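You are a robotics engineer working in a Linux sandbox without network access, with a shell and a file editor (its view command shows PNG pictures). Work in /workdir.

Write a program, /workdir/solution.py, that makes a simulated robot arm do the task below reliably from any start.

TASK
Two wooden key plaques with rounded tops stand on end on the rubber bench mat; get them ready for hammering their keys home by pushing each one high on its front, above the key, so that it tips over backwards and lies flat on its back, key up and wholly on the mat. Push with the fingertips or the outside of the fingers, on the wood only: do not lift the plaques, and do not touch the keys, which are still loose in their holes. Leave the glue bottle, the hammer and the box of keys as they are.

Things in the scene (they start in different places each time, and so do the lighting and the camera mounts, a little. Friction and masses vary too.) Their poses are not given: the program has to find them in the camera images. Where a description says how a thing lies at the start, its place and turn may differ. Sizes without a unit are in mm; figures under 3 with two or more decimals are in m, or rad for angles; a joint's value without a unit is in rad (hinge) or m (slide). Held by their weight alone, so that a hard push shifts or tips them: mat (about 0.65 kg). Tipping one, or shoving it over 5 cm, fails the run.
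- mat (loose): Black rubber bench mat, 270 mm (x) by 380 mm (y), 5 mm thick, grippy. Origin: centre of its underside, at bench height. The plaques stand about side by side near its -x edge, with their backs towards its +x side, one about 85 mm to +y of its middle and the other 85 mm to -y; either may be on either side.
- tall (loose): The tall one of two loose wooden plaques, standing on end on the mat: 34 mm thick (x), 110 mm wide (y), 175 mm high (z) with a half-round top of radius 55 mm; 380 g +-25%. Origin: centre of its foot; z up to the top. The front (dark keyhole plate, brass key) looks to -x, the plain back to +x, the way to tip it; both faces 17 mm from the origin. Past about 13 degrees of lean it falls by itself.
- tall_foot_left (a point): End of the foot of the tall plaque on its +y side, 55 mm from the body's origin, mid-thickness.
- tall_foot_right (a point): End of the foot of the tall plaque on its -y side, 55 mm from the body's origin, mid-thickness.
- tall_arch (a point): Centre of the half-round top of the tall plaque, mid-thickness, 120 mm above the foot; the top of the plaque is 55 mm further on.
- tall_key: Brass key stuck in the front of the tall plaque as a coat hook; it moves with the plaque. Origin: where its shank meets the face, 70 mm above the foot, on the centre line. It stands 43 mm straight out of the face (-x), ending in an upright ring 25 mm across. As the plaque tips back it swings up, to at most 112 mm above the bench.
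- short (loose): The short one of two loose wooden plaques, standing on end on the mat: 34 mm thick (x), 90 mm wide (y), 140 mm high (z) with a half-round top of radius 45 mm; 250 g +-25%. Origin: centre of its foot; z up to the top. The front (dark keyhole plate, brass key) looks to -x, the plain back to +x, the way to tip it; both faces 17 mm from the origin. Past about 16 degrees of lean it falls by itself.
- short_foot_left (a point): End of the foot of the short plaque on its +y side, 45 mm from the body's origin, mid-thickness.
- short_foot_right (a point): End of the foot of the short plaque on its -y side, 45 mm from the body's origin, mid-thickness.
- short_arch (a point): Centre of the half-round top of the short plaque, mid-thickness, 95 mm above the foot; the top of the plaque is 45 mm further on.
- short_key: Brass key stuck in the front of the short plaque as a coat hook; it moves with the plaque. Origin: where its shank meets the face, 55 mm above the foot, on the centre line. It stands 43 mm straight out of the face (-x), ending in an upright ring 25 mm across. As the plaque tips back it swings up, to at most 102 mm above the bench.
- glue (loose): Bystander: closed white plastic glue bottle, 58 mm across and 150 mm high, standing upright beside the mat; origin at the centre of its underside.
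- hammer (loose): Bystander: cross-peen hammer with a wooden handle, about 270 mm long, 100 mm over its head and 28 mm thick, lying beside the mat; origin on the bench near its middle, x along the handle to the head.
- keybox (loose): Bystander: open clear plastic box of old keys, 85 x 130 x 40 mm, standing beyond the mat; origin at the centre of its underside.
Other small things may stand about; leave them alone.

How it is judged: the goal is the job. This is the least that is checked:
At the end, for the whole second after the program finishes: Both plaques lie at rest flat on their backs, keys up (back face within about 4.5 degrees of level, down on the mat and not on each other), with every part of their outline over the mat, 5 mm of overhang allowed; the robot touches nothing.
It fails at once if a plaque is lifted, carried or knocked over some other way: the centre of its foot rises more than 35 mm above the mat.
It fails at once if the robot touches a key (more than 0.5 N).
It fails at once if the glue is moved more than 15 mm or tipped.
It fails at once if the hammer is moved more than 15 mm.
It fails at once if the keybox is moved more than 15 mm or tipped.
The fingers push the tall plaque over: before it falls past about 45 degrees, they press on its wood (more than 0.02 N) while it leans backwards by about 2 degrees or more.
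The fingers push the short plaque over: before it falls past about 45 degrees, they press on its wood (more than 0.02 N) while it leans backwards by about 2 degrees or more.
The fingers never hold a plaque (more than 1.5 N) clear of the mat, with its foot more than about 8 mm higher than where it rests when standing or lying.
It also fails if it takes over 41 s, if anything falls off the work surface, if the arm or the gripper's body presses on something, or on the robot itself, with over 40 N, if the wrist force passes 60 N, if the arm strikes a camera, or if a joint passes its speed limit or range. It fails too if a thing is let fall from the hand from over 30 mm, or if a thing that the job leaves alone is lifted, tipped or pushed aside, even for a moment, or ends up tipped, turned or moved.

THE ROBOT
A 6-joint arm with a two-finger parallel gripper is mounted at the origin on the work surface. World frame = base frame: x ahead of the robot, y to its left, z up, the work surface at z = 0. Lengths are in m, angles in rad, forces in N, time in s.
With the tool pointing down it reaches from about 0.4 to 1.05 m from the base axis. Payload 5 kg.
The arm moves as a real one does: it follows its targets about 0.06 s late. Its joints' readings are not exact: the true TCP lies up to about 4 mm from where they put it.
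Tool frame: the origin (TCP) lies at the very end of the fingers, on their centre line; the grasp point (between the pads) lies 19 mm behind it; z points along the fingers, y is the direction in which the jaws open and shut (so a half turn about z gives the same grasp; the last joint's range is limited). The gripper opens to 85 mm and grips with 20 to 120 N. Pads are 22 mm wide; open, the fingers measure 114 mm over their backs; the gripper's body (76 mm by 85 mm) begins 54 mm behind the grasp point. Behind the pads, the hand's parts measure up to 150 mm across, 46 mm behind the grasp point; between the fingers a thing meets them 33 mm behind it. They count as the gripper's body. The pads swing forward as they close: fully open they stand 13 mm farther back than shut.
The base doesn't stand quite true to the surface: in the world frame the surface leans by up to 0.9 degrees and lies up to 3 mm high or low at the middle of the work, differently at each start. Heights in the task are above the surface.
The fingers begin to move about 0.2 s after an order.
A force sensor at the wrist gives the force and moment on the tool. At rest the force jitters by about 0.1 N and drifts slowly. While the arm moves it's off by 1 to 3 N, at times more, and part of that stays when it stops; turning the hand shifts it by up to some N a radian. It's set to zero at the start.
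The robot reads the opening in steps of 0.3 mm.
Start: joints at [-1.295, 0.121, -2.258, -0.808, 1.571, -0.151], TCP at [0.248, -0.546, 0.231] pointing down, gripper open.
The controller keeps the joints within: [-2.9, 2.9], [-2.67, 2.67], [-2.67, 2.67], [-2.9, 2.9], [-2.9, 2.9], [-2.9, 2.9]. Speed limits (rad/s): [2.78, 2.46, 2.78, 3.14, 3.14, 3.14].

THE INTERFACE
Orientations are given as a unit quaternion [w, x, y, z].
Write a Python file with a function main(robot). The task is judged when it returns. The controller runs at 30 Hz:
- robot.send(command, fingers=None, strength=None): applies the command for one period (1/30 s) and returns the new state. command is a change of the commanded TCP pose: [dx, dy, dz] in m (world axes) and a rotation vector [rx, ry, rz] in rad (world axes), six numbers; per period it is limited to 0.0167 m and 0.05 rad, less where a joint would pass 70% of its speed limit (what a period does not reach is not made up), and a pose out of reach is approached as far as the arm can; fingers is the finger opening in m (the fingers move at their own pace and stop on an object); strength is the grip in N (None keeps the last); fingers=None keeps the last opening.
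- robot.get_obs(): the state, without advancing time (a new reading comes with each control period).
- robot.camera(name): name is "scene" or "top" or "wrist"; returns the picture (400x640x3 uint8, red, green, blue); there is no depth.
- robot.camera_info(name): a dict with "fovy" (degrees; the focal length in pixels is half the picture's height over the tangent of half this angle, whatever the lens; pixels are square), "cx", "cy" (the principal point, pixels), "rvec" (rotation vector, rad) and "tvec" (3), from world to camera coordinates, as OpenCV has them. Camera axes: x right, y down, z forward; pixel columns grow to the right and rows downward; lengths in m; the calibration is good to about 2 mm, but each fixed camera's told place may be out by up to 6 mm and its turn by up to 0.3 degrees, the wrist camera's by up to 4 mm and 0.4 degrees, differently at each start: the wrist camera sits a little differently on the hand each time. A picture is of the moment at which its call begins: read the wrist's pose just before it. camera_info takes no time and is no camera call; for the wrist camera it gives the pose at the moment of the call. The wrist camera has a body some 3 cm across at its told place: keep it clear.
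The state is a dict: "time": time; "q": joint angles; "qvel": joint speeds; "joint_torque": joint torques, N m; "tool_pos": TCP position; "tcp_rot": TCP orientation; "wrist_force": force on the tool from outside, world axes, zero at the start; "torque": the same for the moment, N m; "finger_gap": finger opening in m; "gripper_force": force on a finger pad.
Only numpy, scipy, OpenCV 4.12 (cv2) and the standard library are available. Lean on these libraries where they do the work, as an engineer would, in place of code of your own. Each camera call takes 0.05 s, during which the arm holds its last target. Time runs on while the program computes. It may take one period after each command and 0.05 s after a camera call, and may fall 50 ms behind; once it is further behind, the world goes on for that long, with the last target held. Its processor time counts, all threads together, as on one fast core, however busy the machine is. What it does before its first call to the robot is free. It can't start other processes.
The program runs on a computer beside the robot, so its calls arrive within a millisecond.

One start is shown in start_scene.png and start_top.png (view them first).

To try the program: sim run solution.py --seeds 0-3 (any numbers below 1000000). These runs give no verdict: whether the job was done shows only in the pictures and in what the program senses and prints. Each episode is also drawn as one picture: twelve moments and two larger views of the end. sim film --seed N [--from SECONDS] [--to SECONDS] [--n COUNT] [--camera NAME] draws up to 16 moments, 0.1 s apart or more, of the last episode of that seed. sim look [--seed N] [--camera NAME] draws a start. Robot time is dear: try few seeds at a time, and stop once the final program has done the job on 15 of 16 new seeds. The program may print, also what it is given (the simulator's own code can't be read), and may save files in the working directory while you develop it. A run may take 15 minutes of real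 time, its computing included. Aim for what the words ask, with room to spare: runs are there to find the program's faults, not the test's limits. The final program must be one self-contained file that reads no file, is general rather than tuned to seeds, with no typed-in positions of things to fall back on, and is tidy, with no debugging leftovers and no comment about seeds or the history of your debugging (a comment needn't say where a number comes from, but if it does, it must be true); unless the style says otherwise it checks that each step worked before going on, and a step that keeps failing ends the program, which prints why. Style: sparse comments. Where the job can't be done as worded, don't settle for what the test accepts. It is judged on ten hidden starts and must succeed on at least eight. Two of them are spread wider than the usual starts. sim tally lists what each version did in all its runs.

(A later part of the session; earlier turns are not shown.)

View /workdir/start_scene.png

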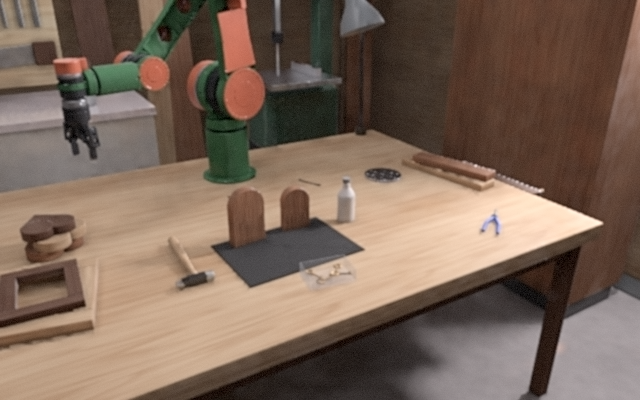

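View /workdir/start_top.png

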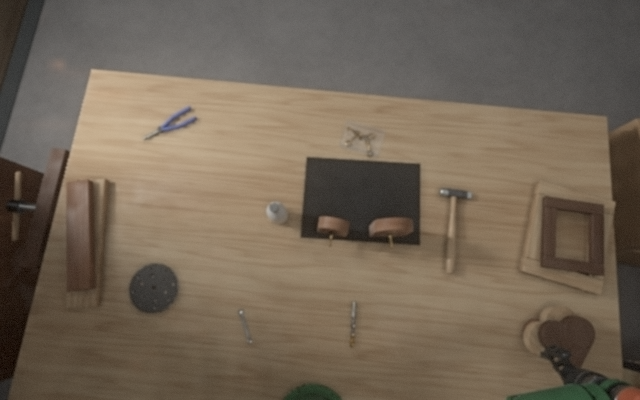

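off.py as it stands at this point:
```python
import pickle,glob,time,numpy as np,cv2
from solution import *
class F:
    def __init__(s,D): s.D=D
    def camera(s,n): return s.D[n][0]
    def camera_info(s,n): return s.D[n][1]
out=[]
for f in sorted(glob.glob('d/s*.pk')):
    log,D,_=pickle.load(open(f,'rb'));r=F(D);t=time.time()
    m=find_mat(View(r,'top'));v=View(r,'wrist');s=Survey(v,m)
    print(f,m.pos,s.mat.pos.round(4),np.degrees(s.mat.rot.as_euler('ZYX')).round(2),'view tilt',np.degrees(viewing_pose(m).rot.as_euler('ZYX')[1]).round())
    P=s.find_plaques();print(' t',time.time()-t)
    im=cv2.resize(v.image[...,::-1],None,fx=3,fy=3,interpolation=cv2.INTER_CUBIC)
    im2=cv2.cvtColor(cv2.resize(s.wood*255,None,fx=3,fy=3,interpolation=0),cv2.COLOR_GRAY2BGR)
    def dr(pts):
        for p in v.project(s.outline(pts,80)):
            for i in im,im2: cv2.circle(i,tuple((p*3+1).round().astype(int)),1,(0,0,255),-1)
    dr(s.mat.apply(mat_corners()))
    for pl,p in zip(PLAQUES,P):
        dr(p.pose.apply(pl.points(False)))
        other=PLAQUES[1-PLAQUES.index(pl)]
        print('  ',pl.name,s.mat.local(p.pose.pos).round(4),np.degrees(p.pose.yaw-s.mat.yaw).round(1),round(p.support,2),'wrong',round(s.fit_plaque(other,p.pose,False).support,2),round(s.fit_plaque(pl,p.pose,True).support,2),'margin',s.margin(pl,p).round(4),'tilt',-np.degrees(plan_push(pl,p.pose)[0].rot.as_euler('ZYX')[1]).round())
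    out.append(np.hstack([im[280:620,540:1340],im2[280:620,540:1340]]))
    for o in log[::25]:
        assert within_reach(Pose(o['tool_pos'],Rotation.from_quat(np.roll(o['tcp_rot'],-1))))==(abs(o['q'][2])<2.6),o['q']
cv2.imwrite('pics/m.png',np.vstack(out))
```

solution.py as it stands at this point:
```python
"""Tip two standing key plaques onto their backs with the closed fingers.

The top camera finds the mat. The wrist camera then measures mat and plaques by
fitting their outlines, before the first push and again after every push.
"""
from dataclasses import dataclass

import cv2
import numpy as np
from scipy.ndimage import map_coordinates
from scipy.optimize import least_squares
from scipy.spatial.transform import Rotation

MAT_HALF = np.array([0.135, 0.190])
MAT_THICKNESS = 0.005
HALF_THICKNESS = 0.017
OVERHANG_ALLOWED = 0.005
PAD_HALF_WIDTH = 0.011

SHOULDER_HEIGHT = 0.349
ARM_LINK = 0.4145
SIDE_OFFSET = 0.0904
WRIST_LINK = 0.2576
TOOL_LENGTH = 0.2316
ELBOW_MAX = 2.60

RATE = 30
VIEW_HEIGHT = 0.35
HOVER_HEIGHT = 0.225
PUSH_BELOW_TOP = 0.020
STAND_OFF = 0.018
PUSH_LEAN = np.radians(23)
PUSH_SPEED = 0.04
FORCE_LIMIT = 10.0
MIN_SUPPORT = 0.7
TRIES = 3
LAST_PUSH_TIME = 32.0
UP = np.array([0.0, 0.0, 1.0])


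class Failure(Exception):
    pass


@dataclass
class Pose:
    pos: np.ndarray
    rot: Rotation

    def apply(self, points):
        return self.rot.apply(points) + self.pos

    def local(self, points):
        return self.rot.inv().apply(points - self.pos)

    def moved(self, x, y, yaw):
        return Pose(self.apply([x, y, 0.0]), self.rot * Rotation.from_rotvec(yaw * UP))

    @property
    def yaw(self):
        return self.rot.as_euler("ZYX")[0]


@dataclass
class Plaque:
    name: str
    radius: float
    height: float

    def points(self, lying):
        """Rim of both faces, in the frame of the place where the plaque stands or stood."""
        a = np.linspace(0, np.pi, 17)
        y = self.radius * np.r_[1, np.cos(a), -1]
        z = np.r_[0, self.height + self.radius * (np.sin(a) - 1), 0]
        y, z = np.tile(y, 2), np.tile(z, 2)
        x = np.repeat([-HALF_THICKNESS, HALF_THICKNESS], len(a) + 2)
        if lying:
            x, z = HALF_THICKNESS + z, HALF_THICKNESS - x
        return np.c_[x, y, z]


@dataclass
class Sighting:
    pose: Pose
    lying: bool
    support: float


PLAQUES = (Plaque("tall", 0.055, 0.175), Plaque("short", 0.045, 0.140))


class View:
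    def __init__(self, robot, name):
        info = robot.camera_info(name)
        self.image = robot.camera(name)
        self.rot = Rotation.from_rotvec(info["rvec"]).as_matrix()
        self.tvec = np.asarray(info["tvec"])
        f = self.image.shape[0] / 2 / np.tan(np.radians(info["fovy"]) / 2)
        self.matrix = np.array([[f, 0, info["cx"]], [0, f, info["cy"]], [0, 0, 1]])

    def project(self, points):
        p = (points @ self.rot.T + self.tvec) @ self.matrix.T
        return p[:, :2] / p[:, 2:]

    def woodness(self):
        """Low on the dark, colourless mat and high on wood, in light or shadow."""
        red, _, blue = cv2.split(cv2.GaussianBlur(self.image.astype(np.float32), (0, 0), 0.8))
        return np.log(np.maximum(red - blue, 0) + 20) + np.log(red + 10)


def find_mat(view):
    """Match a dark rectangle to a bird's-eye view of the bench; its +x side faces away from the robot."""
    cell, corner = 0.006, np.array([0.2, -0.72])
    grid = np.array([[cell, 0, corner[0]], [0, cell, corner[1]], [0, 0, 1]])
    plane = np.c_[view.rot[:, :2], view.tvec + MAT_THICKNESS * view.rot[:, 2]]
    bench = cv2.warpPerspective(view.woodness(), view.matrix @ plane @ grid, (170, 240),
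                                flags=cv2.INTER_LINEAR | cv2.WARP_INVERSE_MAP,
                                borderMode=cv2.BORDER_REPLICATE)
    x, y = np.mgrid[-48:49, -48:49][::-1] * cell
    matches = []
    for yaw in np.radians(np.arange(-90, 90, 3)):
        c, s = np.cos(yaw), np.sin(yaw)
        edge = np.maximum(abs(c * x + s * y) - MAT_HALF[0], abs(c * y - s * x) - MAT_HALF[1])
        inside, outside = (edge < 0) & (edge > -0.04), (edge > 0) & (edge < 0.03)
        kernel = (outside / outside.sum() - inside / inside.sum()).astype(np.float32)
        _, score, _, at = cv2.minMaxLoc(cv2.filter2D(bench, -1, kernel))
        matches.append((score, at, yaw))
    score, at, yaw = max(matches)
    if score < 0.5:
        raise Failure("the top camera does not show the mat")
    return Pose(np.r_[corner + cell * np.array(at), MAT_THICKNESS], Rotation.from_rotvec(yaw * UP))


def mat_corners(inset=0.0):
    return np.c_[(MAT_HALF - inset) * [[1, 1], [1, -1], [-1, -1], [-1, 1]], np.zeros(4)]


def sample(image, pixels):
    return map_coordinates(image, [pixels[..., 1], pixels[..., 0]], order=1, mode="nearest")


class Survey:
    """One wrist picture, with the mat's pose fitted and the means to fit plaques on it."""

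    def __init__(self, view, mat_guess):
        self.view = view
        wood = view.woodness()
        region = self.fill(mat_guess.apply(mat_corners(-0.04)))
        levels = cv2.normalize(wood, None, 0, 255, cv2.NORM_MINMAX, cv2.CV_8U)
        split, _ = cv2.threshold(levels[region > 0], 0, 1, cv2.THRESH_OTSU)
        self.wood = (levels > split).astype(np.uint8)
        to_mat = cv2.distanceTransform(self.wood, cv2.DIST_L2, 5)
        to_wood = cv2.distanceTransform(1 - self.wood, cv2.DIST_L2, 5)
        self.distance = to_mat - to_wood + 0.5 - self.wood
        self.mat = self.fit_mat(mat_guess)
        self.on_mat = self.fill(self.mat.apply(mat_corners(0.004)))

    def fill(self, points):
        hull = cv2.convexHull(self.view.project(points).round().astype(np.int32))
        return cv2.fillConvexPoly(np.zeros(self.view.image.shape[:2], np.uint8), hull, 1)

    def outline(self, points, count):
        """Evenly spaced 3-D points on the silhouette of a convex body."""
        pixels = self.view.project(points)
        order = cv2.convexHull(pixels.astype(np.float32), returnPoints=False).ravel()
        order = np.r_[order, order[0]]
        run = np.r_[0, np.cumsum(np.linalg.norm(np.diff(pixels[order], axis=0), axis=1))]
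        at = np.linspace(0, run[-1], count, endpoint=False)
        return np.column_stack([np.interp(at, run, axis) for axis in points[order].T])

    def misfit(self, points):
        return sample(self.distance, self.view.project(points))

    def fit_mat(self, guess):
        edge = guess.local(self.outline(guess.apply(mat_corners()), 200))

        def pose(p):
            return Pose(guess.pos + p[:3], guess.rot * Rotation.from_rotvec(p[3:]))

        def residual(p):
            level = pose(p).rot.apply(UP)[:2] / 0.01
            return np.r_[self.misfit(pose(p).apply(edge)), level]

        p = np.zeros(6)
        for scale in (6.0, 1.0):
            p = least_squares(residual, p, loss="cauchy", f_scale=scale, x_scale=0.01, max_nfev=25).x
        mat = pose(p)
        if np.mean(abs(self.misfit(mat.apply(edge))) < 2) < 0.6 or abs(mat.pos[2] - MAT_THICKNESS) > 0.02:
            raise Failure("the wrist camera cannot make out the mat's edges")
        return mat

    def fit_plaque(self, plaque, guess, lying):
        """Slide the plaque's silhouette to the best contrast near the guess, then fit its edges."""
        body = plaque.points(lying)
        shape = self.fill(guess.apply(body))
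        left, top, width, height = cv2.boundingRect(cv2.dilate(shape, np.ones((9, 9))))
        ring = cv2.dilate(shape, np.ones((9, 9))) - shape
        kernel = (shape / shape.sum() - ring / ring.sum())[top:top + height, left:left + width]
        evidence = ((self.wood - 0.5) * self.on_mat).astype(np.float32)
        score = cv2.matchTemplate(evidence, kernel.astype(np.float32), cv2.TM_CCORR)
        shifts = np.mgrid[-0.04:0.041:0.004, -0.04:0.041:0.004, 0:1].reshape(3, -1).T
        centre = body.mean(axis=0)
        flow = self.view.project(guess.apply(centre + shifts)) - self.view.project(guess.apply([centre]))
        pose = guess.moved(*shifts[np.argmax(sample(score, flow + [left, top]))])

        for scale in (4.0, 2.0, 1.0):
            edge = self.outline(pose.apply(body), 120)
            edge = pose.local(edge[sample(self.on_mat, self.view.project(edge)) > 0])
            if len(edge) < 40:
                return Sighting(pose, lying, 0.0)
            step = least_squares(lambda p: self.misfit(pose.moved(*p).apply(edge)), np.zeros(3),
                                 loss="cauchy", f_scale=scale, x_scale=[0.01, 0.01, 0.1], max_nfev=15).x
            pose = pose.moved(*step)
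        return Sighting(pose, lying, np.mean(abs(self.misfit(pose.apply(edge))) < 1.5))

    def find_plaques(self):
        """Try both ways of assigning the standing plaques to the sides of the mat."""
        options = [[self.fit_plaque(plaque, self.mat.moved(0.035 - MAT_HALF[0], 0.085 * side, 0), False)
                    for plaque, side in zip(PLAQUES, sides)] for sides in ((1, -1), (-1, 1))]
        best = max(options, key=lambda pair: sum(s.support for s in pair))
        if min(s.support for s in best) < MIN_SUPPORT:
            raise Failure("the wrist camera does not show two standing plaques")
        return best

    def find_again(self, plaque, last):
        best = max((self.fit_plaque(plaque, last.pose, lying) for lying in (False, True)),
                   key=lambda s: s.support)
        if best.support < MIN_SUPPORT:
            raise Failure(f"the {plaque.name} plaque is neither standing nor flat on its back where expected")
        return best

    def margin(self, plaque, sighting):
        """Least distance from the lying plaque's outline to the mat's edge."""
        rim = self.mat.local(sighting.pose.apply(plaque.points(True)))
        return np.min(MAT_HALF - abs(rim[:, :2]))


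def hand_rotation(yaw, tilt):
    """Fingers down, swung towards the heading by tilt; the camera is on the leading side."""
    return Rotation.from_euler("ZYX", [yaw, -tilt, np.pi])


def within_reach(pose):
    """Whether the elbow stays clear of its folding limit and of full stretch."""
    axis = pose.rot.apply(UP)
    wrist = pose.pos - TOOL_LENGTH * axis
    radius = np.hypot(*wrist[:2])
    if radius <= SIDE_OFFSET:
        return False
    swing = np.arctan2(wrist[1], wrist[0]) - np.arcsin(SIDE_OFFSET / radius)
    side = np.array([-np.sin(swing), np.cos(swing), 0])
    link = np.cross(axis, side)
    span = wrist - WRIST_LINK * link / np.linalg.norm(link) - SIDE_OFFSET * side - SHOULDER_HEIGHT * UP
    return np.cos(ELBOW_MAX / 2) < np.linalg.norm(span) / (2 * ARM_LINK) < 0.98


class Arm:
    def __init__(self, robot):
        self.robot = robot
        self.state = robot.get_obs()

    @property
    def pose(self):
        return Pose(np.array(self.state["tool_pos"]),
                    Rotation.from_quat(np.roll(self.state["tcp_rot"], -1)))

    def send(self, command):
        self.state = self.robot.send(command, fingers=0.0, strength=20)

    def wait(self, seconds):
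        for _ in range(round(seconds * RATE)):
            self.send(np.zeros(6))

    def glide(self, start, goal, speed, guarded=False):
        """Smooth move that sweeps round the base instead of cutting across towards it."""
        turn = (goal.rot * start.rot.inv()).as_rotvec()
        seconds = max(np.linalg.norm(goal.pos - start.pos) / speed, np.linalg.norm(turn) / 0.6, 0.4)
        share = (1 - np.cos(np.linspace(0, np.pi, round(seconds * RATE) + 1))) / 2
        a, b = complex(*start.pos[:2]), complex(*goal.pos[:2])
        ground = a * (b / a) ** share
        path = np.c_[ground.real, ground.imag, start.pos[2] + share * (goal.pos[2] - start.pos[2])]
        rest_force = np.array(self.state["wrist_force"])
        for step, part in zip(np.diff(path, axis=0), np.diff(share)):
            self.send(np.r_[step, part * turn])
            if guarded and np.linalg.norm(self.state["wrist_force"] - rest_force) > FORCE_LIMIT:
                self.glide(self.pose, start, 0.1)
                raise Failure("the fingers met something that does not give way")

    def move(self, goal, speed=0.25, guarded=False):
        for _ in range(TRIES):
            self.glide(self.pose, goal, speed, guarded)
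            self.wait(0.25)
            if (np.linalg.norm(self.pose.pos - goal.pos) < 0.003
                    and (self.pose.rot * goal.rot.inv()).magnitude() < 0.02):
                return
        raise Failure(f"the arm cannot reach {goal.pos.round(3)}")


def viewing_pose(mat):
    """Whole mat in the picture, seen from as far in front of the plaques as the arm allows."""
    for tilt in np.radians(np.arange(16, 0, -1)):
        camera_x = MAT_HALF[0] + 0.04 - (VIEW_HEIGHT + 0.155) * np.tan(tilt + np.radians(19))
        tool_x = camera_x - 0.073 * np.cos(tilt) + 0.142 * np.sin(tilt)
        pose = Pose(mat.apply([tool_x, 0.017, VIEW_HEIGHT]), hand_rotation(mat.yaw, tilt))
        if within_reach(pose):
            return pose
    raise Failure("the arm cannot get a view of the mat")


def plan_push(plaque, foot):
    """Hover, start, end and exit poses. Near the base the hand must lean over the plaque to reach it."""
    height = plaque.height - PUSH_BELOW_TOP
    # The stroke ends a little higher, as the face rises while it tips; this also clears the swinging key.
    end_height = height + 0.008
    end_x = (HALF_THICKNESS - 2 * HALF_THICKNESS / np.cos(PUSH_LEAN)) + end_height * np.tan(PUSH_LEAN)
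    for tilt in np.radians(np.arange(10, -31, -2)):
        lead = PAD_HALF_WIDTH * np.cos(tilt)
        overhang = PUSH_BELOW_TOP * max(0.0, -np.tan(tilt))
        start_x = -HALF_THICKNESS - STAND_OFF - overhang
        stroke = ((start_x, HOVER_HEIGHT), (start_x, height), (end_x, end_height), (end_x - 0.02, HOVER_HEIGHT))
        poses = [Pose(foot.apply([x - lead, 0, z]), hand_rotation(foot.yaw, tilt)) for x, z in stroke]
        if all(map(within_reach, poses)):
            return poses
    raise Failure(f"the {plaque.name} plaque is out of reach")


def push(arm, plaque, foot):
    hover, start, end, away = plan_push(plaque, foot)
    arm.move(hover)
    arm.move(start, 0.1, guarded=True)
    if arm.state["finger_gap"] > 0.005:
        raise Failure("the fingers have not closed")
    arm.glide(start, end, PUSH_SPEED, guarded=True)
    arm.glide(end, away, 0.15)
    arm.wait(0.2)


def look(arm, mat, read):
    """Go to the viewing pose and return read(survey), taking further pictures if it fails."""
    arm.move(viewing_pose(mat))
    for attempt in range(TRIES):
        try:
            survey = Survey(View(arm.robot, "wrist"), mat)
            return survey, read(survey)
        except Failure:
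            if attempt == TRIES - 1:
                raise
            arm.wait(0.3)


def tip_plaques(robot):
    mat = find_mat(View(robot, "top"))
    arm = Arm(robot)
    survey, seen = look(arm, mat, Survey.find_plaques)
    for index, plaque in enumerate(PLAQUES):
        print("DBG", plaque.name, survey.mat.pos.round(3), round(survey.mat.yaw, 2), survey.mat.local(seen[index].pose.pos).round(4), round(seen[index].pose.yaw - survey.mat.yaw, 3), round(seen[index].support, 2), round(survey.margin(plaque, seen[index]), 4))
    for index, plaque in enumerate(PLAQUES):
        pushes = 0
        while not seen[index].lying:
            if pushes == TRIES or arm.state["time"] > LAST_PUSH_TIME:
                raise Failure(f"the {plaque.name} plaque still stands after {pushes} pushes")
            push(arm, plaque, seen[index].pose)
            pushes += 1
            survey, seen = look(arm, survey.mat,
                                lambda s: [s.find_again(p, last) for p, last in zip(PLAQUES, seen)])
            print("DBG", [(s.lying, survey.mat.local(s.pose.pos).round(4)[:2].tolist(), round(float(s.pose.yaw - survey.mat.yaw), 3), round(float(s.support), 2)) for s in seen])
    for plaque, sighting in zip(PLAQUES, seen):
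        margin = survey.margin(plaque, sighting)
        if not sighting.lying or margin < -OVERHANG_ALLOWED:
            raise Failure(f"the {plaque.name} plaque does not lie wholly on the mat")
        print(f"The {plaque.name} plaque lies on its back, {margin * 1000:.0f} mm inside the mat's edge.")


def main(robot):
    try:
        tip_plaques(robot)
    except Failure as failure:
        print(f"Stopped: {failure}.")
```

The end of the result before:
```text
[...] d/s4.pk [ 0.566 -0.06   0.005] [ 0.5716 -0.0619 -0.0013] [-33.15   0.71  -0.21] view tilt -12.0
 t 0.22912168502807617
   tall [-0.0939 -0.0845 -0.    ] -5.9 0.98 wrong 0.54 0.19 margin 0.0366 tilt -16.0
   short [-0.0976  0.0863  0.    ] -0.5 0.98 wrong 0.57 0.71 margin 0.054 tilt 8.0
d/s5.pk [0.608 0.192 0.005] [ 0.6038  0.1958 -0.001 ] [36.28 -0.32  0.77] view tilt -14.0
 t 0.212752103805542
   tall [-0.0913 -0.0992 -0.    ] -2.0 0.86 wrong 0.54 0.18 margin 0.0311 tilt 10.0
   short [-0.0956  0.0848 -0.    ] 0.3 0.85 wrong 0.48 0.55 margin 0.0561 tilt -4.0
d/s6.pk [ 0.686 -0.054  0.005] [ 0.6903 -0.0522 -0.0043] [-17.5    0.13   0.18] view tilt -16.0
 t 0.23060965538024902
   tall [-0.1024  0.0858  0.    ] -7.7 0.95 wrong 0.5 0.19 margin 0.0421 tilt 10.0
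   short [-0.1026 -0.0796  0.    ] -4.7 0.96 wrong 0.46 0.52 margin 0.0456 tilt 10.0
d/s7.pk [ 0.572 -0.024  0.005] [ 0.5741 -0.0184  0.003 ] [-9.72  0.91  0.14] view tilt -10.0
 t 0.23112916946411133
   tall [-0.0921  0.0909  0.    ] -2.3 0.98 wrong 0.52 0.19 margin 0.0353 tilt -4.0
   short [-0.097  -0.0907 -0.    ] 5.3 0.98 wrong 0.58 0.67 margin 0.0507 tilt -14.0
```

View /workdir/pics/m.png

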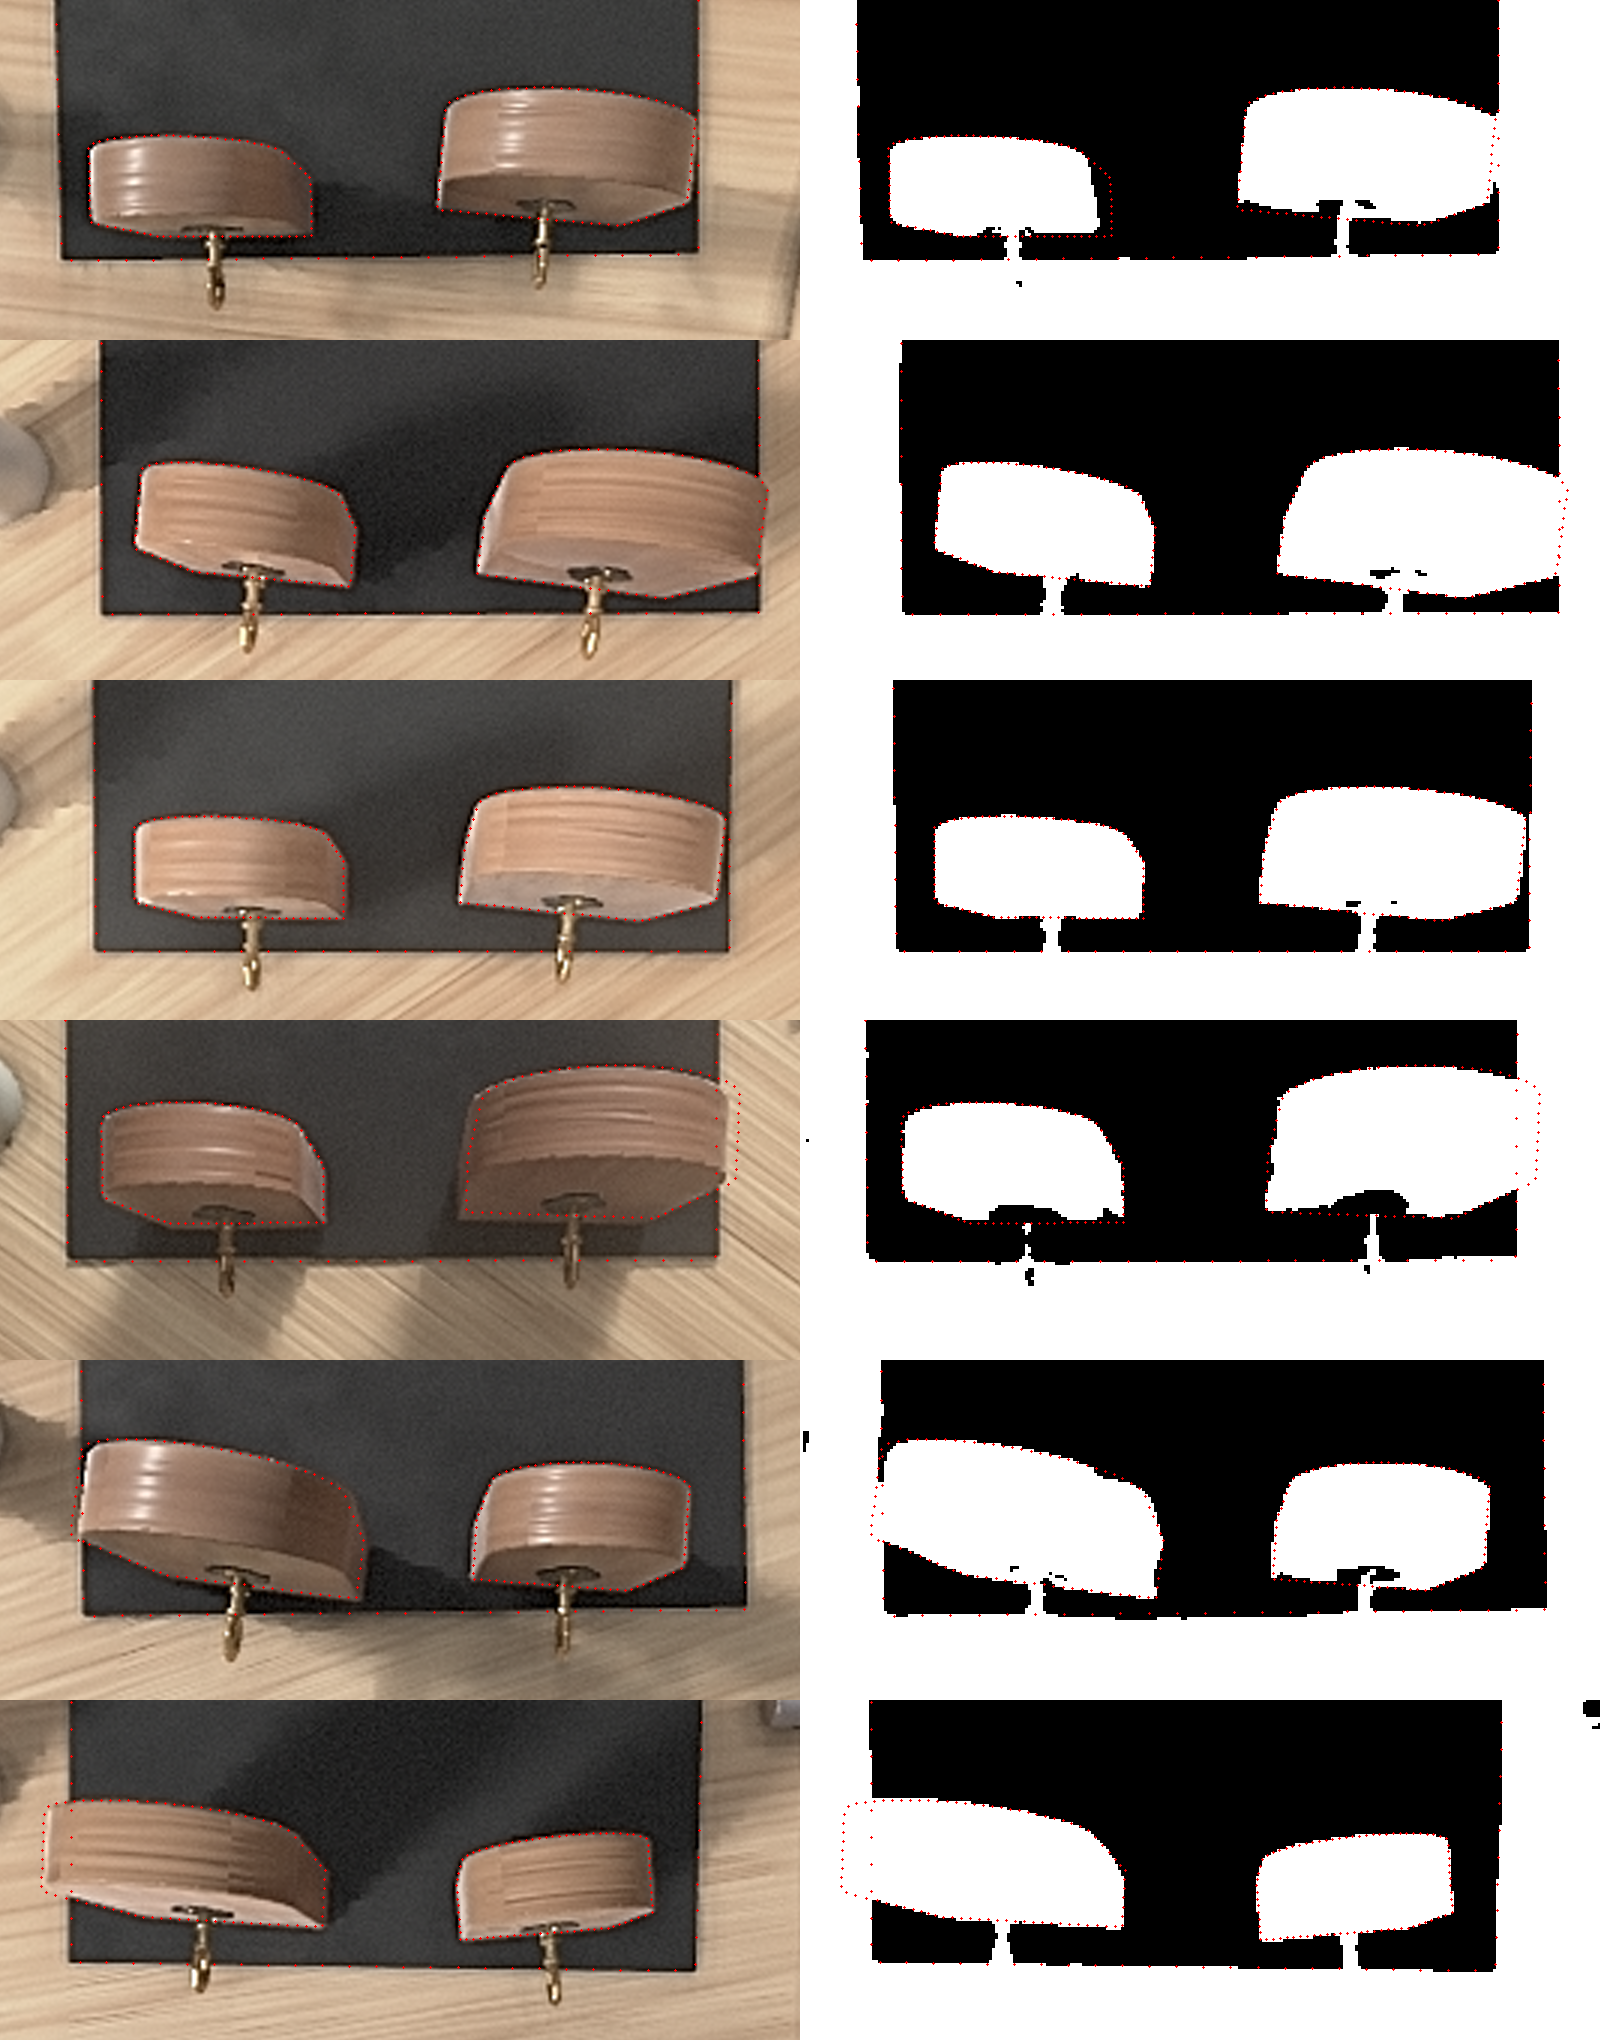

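```bash
cd /workdir; python3 - <<'E'
s=open('solution.py').read()
a=s.index('class Survey:'); b=s.index('    def find_plaques')
s=s[:a]+'''class Survey:
    """One wrist picture, with the mat's pose fitted and the means to fit plaques on it."""

    def __init__(self, view, mat_guess):
        self.view = view
        self.wood = view.woodness()
        self.red = cv2.GaussianBlur(view.image[..., 0].astype(np.float32), (0, 0), 0.8)
        self.mat = self.fit_mat(mat_guess)
        self.on_mat = self.fill(self.mat.apply(mat_corners(0.004)))

    def fill(self, points):
        hull = cv2.convexHull(self.view.project(points).round().astype(np.int32))
        return cv2.fillConvexPoly(np.zeros(self.wood.shape, np.uint8), hull, 1)

    def outline(self, points):
        """Evenly spaced 3-D points on a convex body's silhouette, and their outward normals in the picture."""
        pixels = self.view.project(points)
        order = cv2.convexHull(pixels.astype(np.float32), returnPoints=False).ravel()
        order = np.r_[order, order[0]]
        sides = np.diff(pixels[order], axis=0)
        lengths = np.linalg.norm(sides, axis=1)
        run = np.r_[0, np.cumsum(lengths)]
        at = np.linspace(0, run[-1], OUTLINE_POINTS, endpoint=False)
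        normals = (sides[:, ::-1] * [1, -1] / lengths[:, None])[np.searchsorted(run, at, "right") - 1]
        return np.column_stack([np.interp(at, run, axis) for axis in points[order].T]), normals

    def edges(self, points, normals, reach):
        """Pixels where mat turns to wood along each normal, and whether the step there is clear."""
        steps = np.arange(-reach, reach + 0.1, 0.25)
        line = self.view.project(points)[:, None] + steps[:, None] * normals[:, None]
        ahead, behind = line + normals[:, None], line - normals[:, None]
        wood_step = sample(self.wood, ahead) - sample(self.wood, behind)
        # The logarithm in woodness drags an edge to its dark side, so close up the red channel places it.
        rise = wood_step if reach > 3 else sample(self.red, ahead) - sample(self.red, behind)
        best = np.arange(len(line)), rise.argmax(axis=1)
        return line[best], wood_step[best] > MIN_STEP

    def align(self, pose, points, normals, reach, vary, size):
        """One robust fit of an outline to nearby edges; returns the pose and the share of points it explains."""
        found, clear = self.edges(points, normals, reach)
        if clear.sum() < 20:
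            return pose, 0.0
        local, found, normals = pose.local(points[clear]), found[clear], normals[clear]

        def misfit(p):
            return np.sum((self.view.project(vary(pose, p).apply(local)) - found) * normals, axis=1)

        fit = least_squares(misfit, np.zeros(size), loss="cauchy", f_scale=reach / 4, x_scale="jac", max_nfev=12)
        return vary(pose, fit.x), np.sum(abs(fit.fun) < 1.2) / len(points)

    def fit_mat(self, mat):
        def vary(pose, p):
            tilt = np.r_[p[4:], 0, 0][:2]
            return Pose(pose.pos + p[:3], pose.rot * Rotation.from_rotvec([*tilt, p[3]]))

        for reach, size in ((20, 4), (8, 4), (3, 6), (3, 6)):
            mat, support = self.align(mat, *self.outline(mat.apply(mat_corners())), reach, vary, size)
        if support < MIN_SUPPORT or abs(mat.pos[2] - MAT_THICKNESS) > 0.02:
            raise Failure("the wrist camera cannot make out the mat's edges")
        return mat

    def best_shift(self, body, guess):
        """The place near the guess where the body's silhouette contrasts most with the mat round it."""
        shape = self.fill(guess.apply(body))
        grown = cv2.dilate(shape, np.ones((9, 9)))
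        ring = grown - shape
        left, top, width, height = cv2.boundingRect(grown)
        kernel = (shape / shape.sum() - ring / ring.sum())[top:top + height, left:left + width]
        above_mat = self.wood - np.median(self.wood[self.on_mat > 0])
        evidence = (np.clip(above_mat, 0, 1) - 0.5) * self.on_mat
        score = cv2.matchTemplate(evidence.astype(np.float32), kernel.astype(np.float32), cv2.TM_CCORR)
        shifts = np.mgrid[-10:11, -10:11, 0:1].reshape(3, -1).T * 0.004
        centre = body.mean(axis=0)
        flow = self.view.project(guess.apply(centre + shifts)) - self.view.project(guess.apply([centre]))
        return guess.moved(*shifts[np.argmax(sample(score, flow + [left, top]))])

    def fit_plaque(self, plaque, guess, lying):
        body = plaque.points(lying)
        guess = Pose(self.mat.apply(self.mat.local(guess.pos) * [1, 1, 0]),
                     self.mat.rot * Rotation.from_rotvec((guess.yaw - self.mat.yaw) * UP))
        pose = self.best_shift(body, guess)
        for reach in (8, 5, 3, 3):
            points, normals = self.outline(pose.apply(body))
            against_mat = sample(self.on_mat, self.view.project(points)) > 0
            if against_mat.mean() < 0.5:
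                return Sighting(pose, lying, 0.0)
            pose, support = self.align(pose, points[against_mat], -normals[against_mat], reach,
                                       lambda base, p: base.moved(*p), 3)
        return Sighting(pose, lying, support)

'''+s[b:]
s=s.replace("MIN_SUPPORT = 0.7\n","OUTLINE_POINTS = 150\nMIN_STEP = 0.15\nMIN_SUPPORT = 0.6\n")
open('solution.py','w').write(s)
o=open('off.py').read()
o=o.replace("s.wood*255","cv2.normalize(s.wood,None,0,255,cv2.NORM_MINMAX,cv2.CV_8U)").replace("s.outline(pts,80)","s.outline(pts)[0]")
open('off.py','w').write(o)
E
python3 off.py
```

```text
d/s2.pk [ 0.62  -0.006  0.005] [ 0.6197  0.0065 -0.0017] [ 6.82 -0.77  0.57] view tilt -12.0
 t 0.2533102035522461
   tall [-0.095  -0.0913 -0.    ] -5.6 0.97 wrong 0.56 0.31 margin 0.0305 tilt 2.0
   short [-0.1039  0.0852 -0.    ] 0.5 0.97 wrong 0.45 0.26 margin 0.0477 tilt -6.0
d/s3.pk [0.668 0.006 0.005] [ 0.6601  0.0047 -0.0013] [-32.79   0.36   0.35] view tilt -16.0
 t 0.2409348487854004
   tall [-0.102  -0.0821  0.    ] -7.3 0.98 wrong 0.51 0.28 margin 0.0356 tilt 2.0
   short [-0.0973  0.0897 -0.    ] -6.1 0.94 wrong 0.43 0.23 margin 0.0498 tilt 10.0
d/s4.pk [ 0.566 -0.06   0.005] [ 0.5711 -0.0613  0.0008] [-33.2    0.46  -0.33] view tilt -12.0
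 t 0.2328190803527832
   tall [-0.0933 -0.0842 -0.    ] -5.5 0.97 wrong 0.53 0.09 margin 0.0372 tilt -16.0
   short [-0.0969  0.0844  0.    ] -0.6 0.93 wrong 0.45 0.25 margin 0.0546 tilt 6.0
d/s5.pk [0.608 0.192 0.005] [ 6.056e-01  1.958e-01 -1.000e-04] [36.4   0.26  0.94] view tilt -14.0
 t 0.243088960647583
   tall [-0.0961 -0.0926 -0.    ] -2.1 0.95 wrong 0.51 0.07 margin 0.0375 tilt 10.0
   short [-0.0996  0.0855  0.    ] 0.6 0.97 wrong 0.43 0.23 margin 0.0519 tilt -4.0
d/s6.pk [ 0.686 -0.054  0.005] [ 0.6904 -0.0531 -0.0022] [-17.17   0.44   0.92] view tilt -16.0
 t 0.24616074562072754
   tall [-0.1046  0.0842  0.    ] -8.0 0.97 wrong 0.51 0.25 margin 0.0395 tilt 10.0
   short [-0.105  -0.0769  0.    ] -4.3 0.95 wrong 0.43 0.29 margin 0.0436 tilt 10.0
d/s7.pk [ 0.572 -0.024  0.005] [ 0.5734 -0.018   0.0056] [-9.86  1.07  0.05] view tilt -10.0
 t 0.23657822608947754
   tall [-0.0927  0.0871 -0.    ] -3.0 0.94 wrong 0.57 0.24 margin 0.0359 tilt -6.0
   short [-0.0966 -0.0918 -0.    ] 6.3 0.92 wrong 0.43 0.21 margin 0.0503 tilt -14.0
```

```bash
cd /workdir; cat > dist.py <<'E'
exec(open('off.py').read().split('out=[]')[0])
for f in sorted(glob.glob('d/s*.pk')):
    log,D,_=pickle.load(open(f,'rb'));r=F(D)
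    m=find_mat(View(r,'top'));v=View(r,'wrist');s=Survey(v,m)
    pts,n=s.outline(s.mat.apply(mat_corners()));fd,cl=s.edges(pts,n,3);loc=s.mat.local(pts)
    def res(p):
        u=v.project(Pose(s.mat.pos+p[:3],s.mat.rot*Rotation.from_rotvec(p[3:6])).apply(loc));c=v.matrix[:2,2];x=(u-c)/v.matrix[0,0]
        return np.sum((c+(u-c)*(1+p[6]*(x**2).sum(1,keepdims=True))-fd)*n,1)[cl]
    o=least_squares(res,np.zeros(7),loss='cauchy',f_scale=.3,x_scale='jac');print(o.x[6].round(3),(s.mat.pos[2]+o.x[2]).round(4),np.median(abs(o.fun)).round(2),np.median(abs(res(np.zeros(7)))).round(2))
E
python3 dist.py; sim run solution.py --seeds 4-5
```

```text
-0.004 -0.001 0.24 0.25
0.002 -0.0018 0.04 0.0
-0.001 0.0009 0.01 0.0
-0.002 0.0 0.12 0.25
0.015 -0.0044 0.2 0.25
-0.017 0.008 0.22 0.25
seed 4: ran (21.62 s, 0.16 s of it while the program computed)
  peaks (forces smoothed over 0.04 s; joint_speed as a share of its limit): {'wrist_N': 2.93, 'joint_speed': 0.76}
  printed:
    DBG tall [ 0.571 -0.061  0.001] -0.58 [-0.0945 -0.0835  0.    ] -0.094 0.97 0.0383
    DBG short [ 0.571 -0.061  0.001] -0.58 [-0.0979  0.0849  0.    ] -0.014 0.92 0.0535
    DBG [(True, [-0.1071, -0.0826], -0.12, 1.0), (False, [-0.0974, 0.0846], -0.011, 0.9)]
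    DBG [(True, [-0.1071, -0.0827], -0.121, 0.99), (True, [-0.1054, 0.0847], -0.008, 0.81)]
    The tall plaque lies on its back, 36 mm inside the mat's edge.
    The short plaque lies on its back, 46 mm inside the mat's edge.
seed 5: ran (22.64 s, 0.17 s of it while the program computed)
  peaks (forces smoothed over 0.04 s; joint_speed as a share of its limit): {'wrist_N': 2.96, 'joint_speed': 0.69}
  printed:
    DBG tall [ 0.69  -0.053 -0.003] -0.3 [-0.1046  0.0836  0.    ] -0.138 0.97 0.0396
    DBG short [ 0.69  -0.053 -0.003] -0.3 [-0.1048 -0.0774 -0.    ] -0.071 0.96 0.0439
    DBG [(True, [-0.1193, 0.0867], -0.128, 0.74), (False, [-0.105, -0.0772], -0.078, 0.96)]
    DBG [(True, [-0.1199, 0.0859], -0.122, 0.71), (True, [-0.1129, -0.0756], -0.087, 0.89)]
    The tall plaque lies on its back, 25 mm inside the mat's edge.
    The short plaque lies on its back, 35 mm inside the mat's edge.
seed 4 drawn, picture: /workdir/pics/film_10_4.png
seed 5 drawn, picture: /workdir/pics/film_10_5.png
2 run
```

View /workdir/pics/film_10_4.png

View /workdir/pics/film_10_5.png

```bash
cd /workdir; sim film --seed 4 --from 6.5 --to 10.5 --n 16 --camera wrist;  sim film --seed 4 --from 6.5 --to 10.5 --n 16 --camera scene; sim film --help
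```

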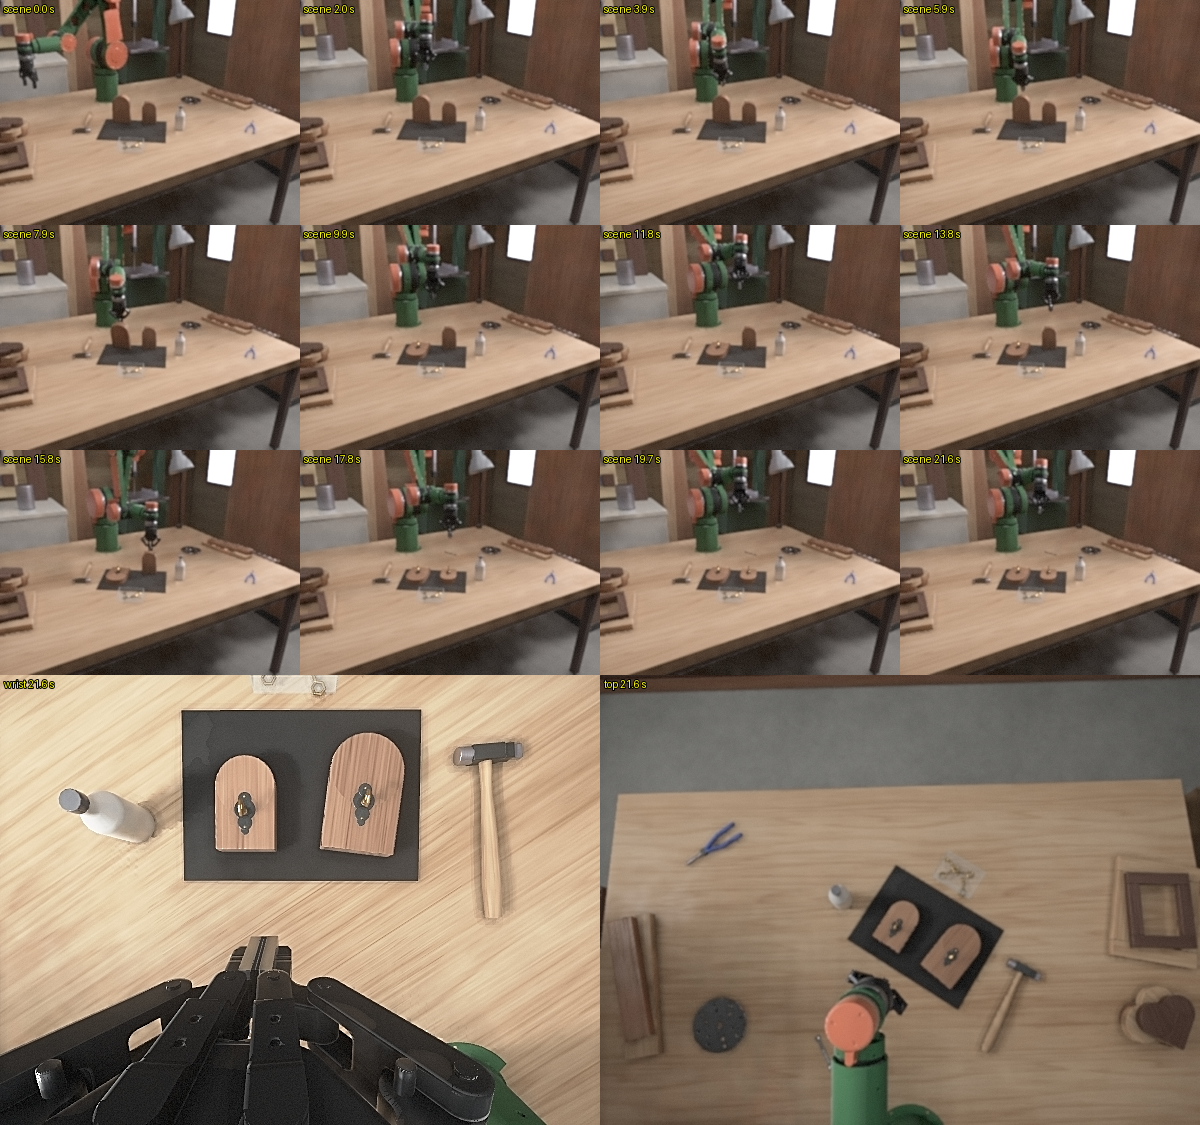

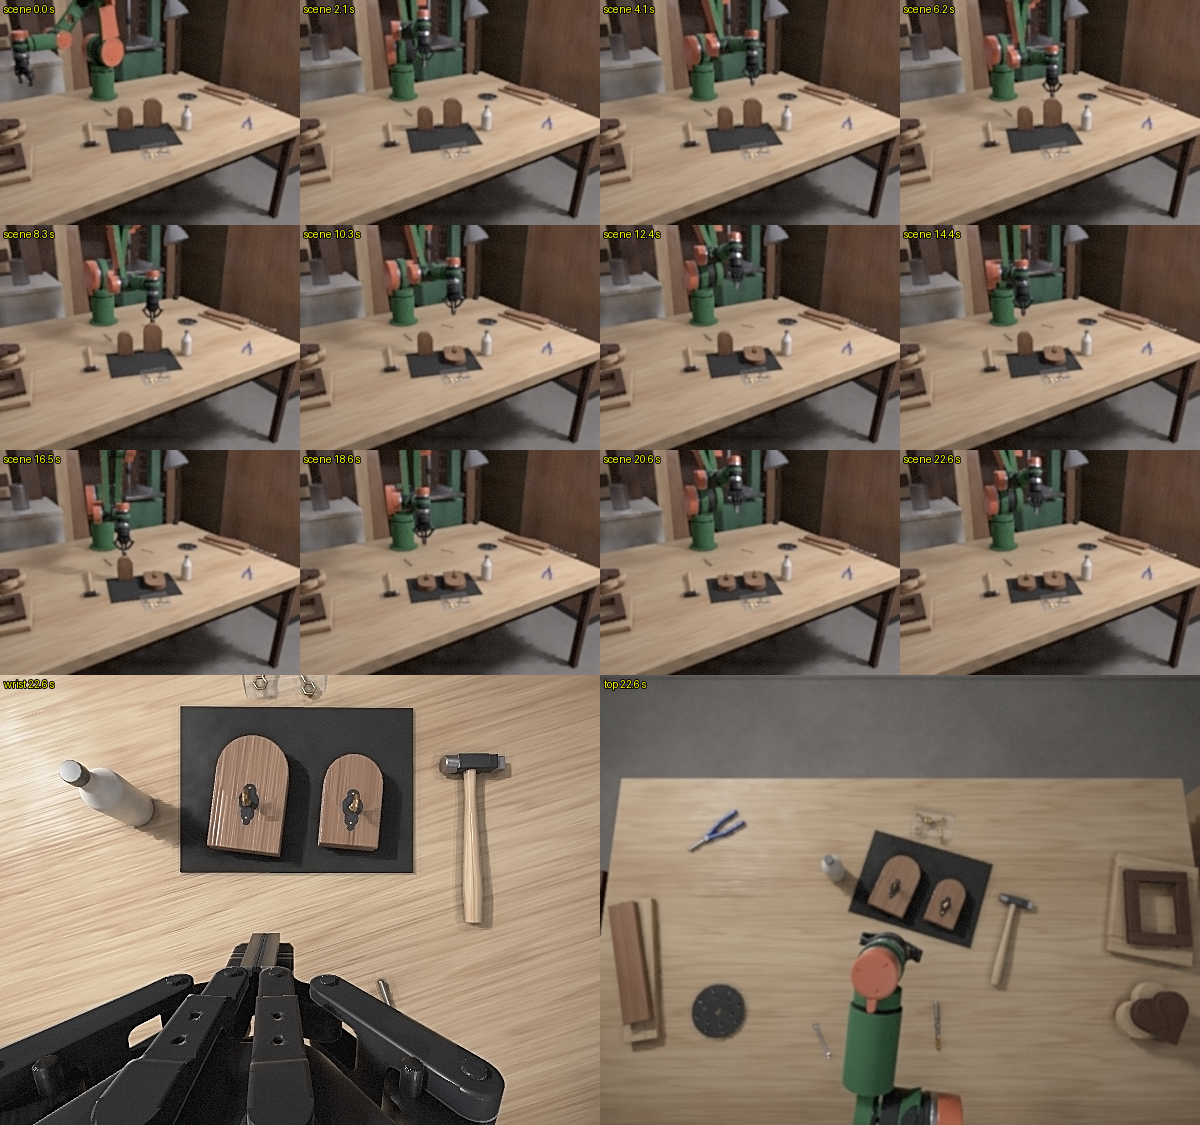

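```text
picture: /workdir/pics/part_0_4.png
picture: /workdir/pics/part_1_4.png
usage: sim film [-h] [--seed SEED] [--from START] [--to STOP] [--n N]
                [--camera CAMERA]

options:
  -h, --help       show this help message and exit
  --seed SEED
  --from START
  --to STOP
  --n N
  --camera CAMERA
```

View /workdir/pics/part_0_4.png

View /workdir/pics/part_1_4.png

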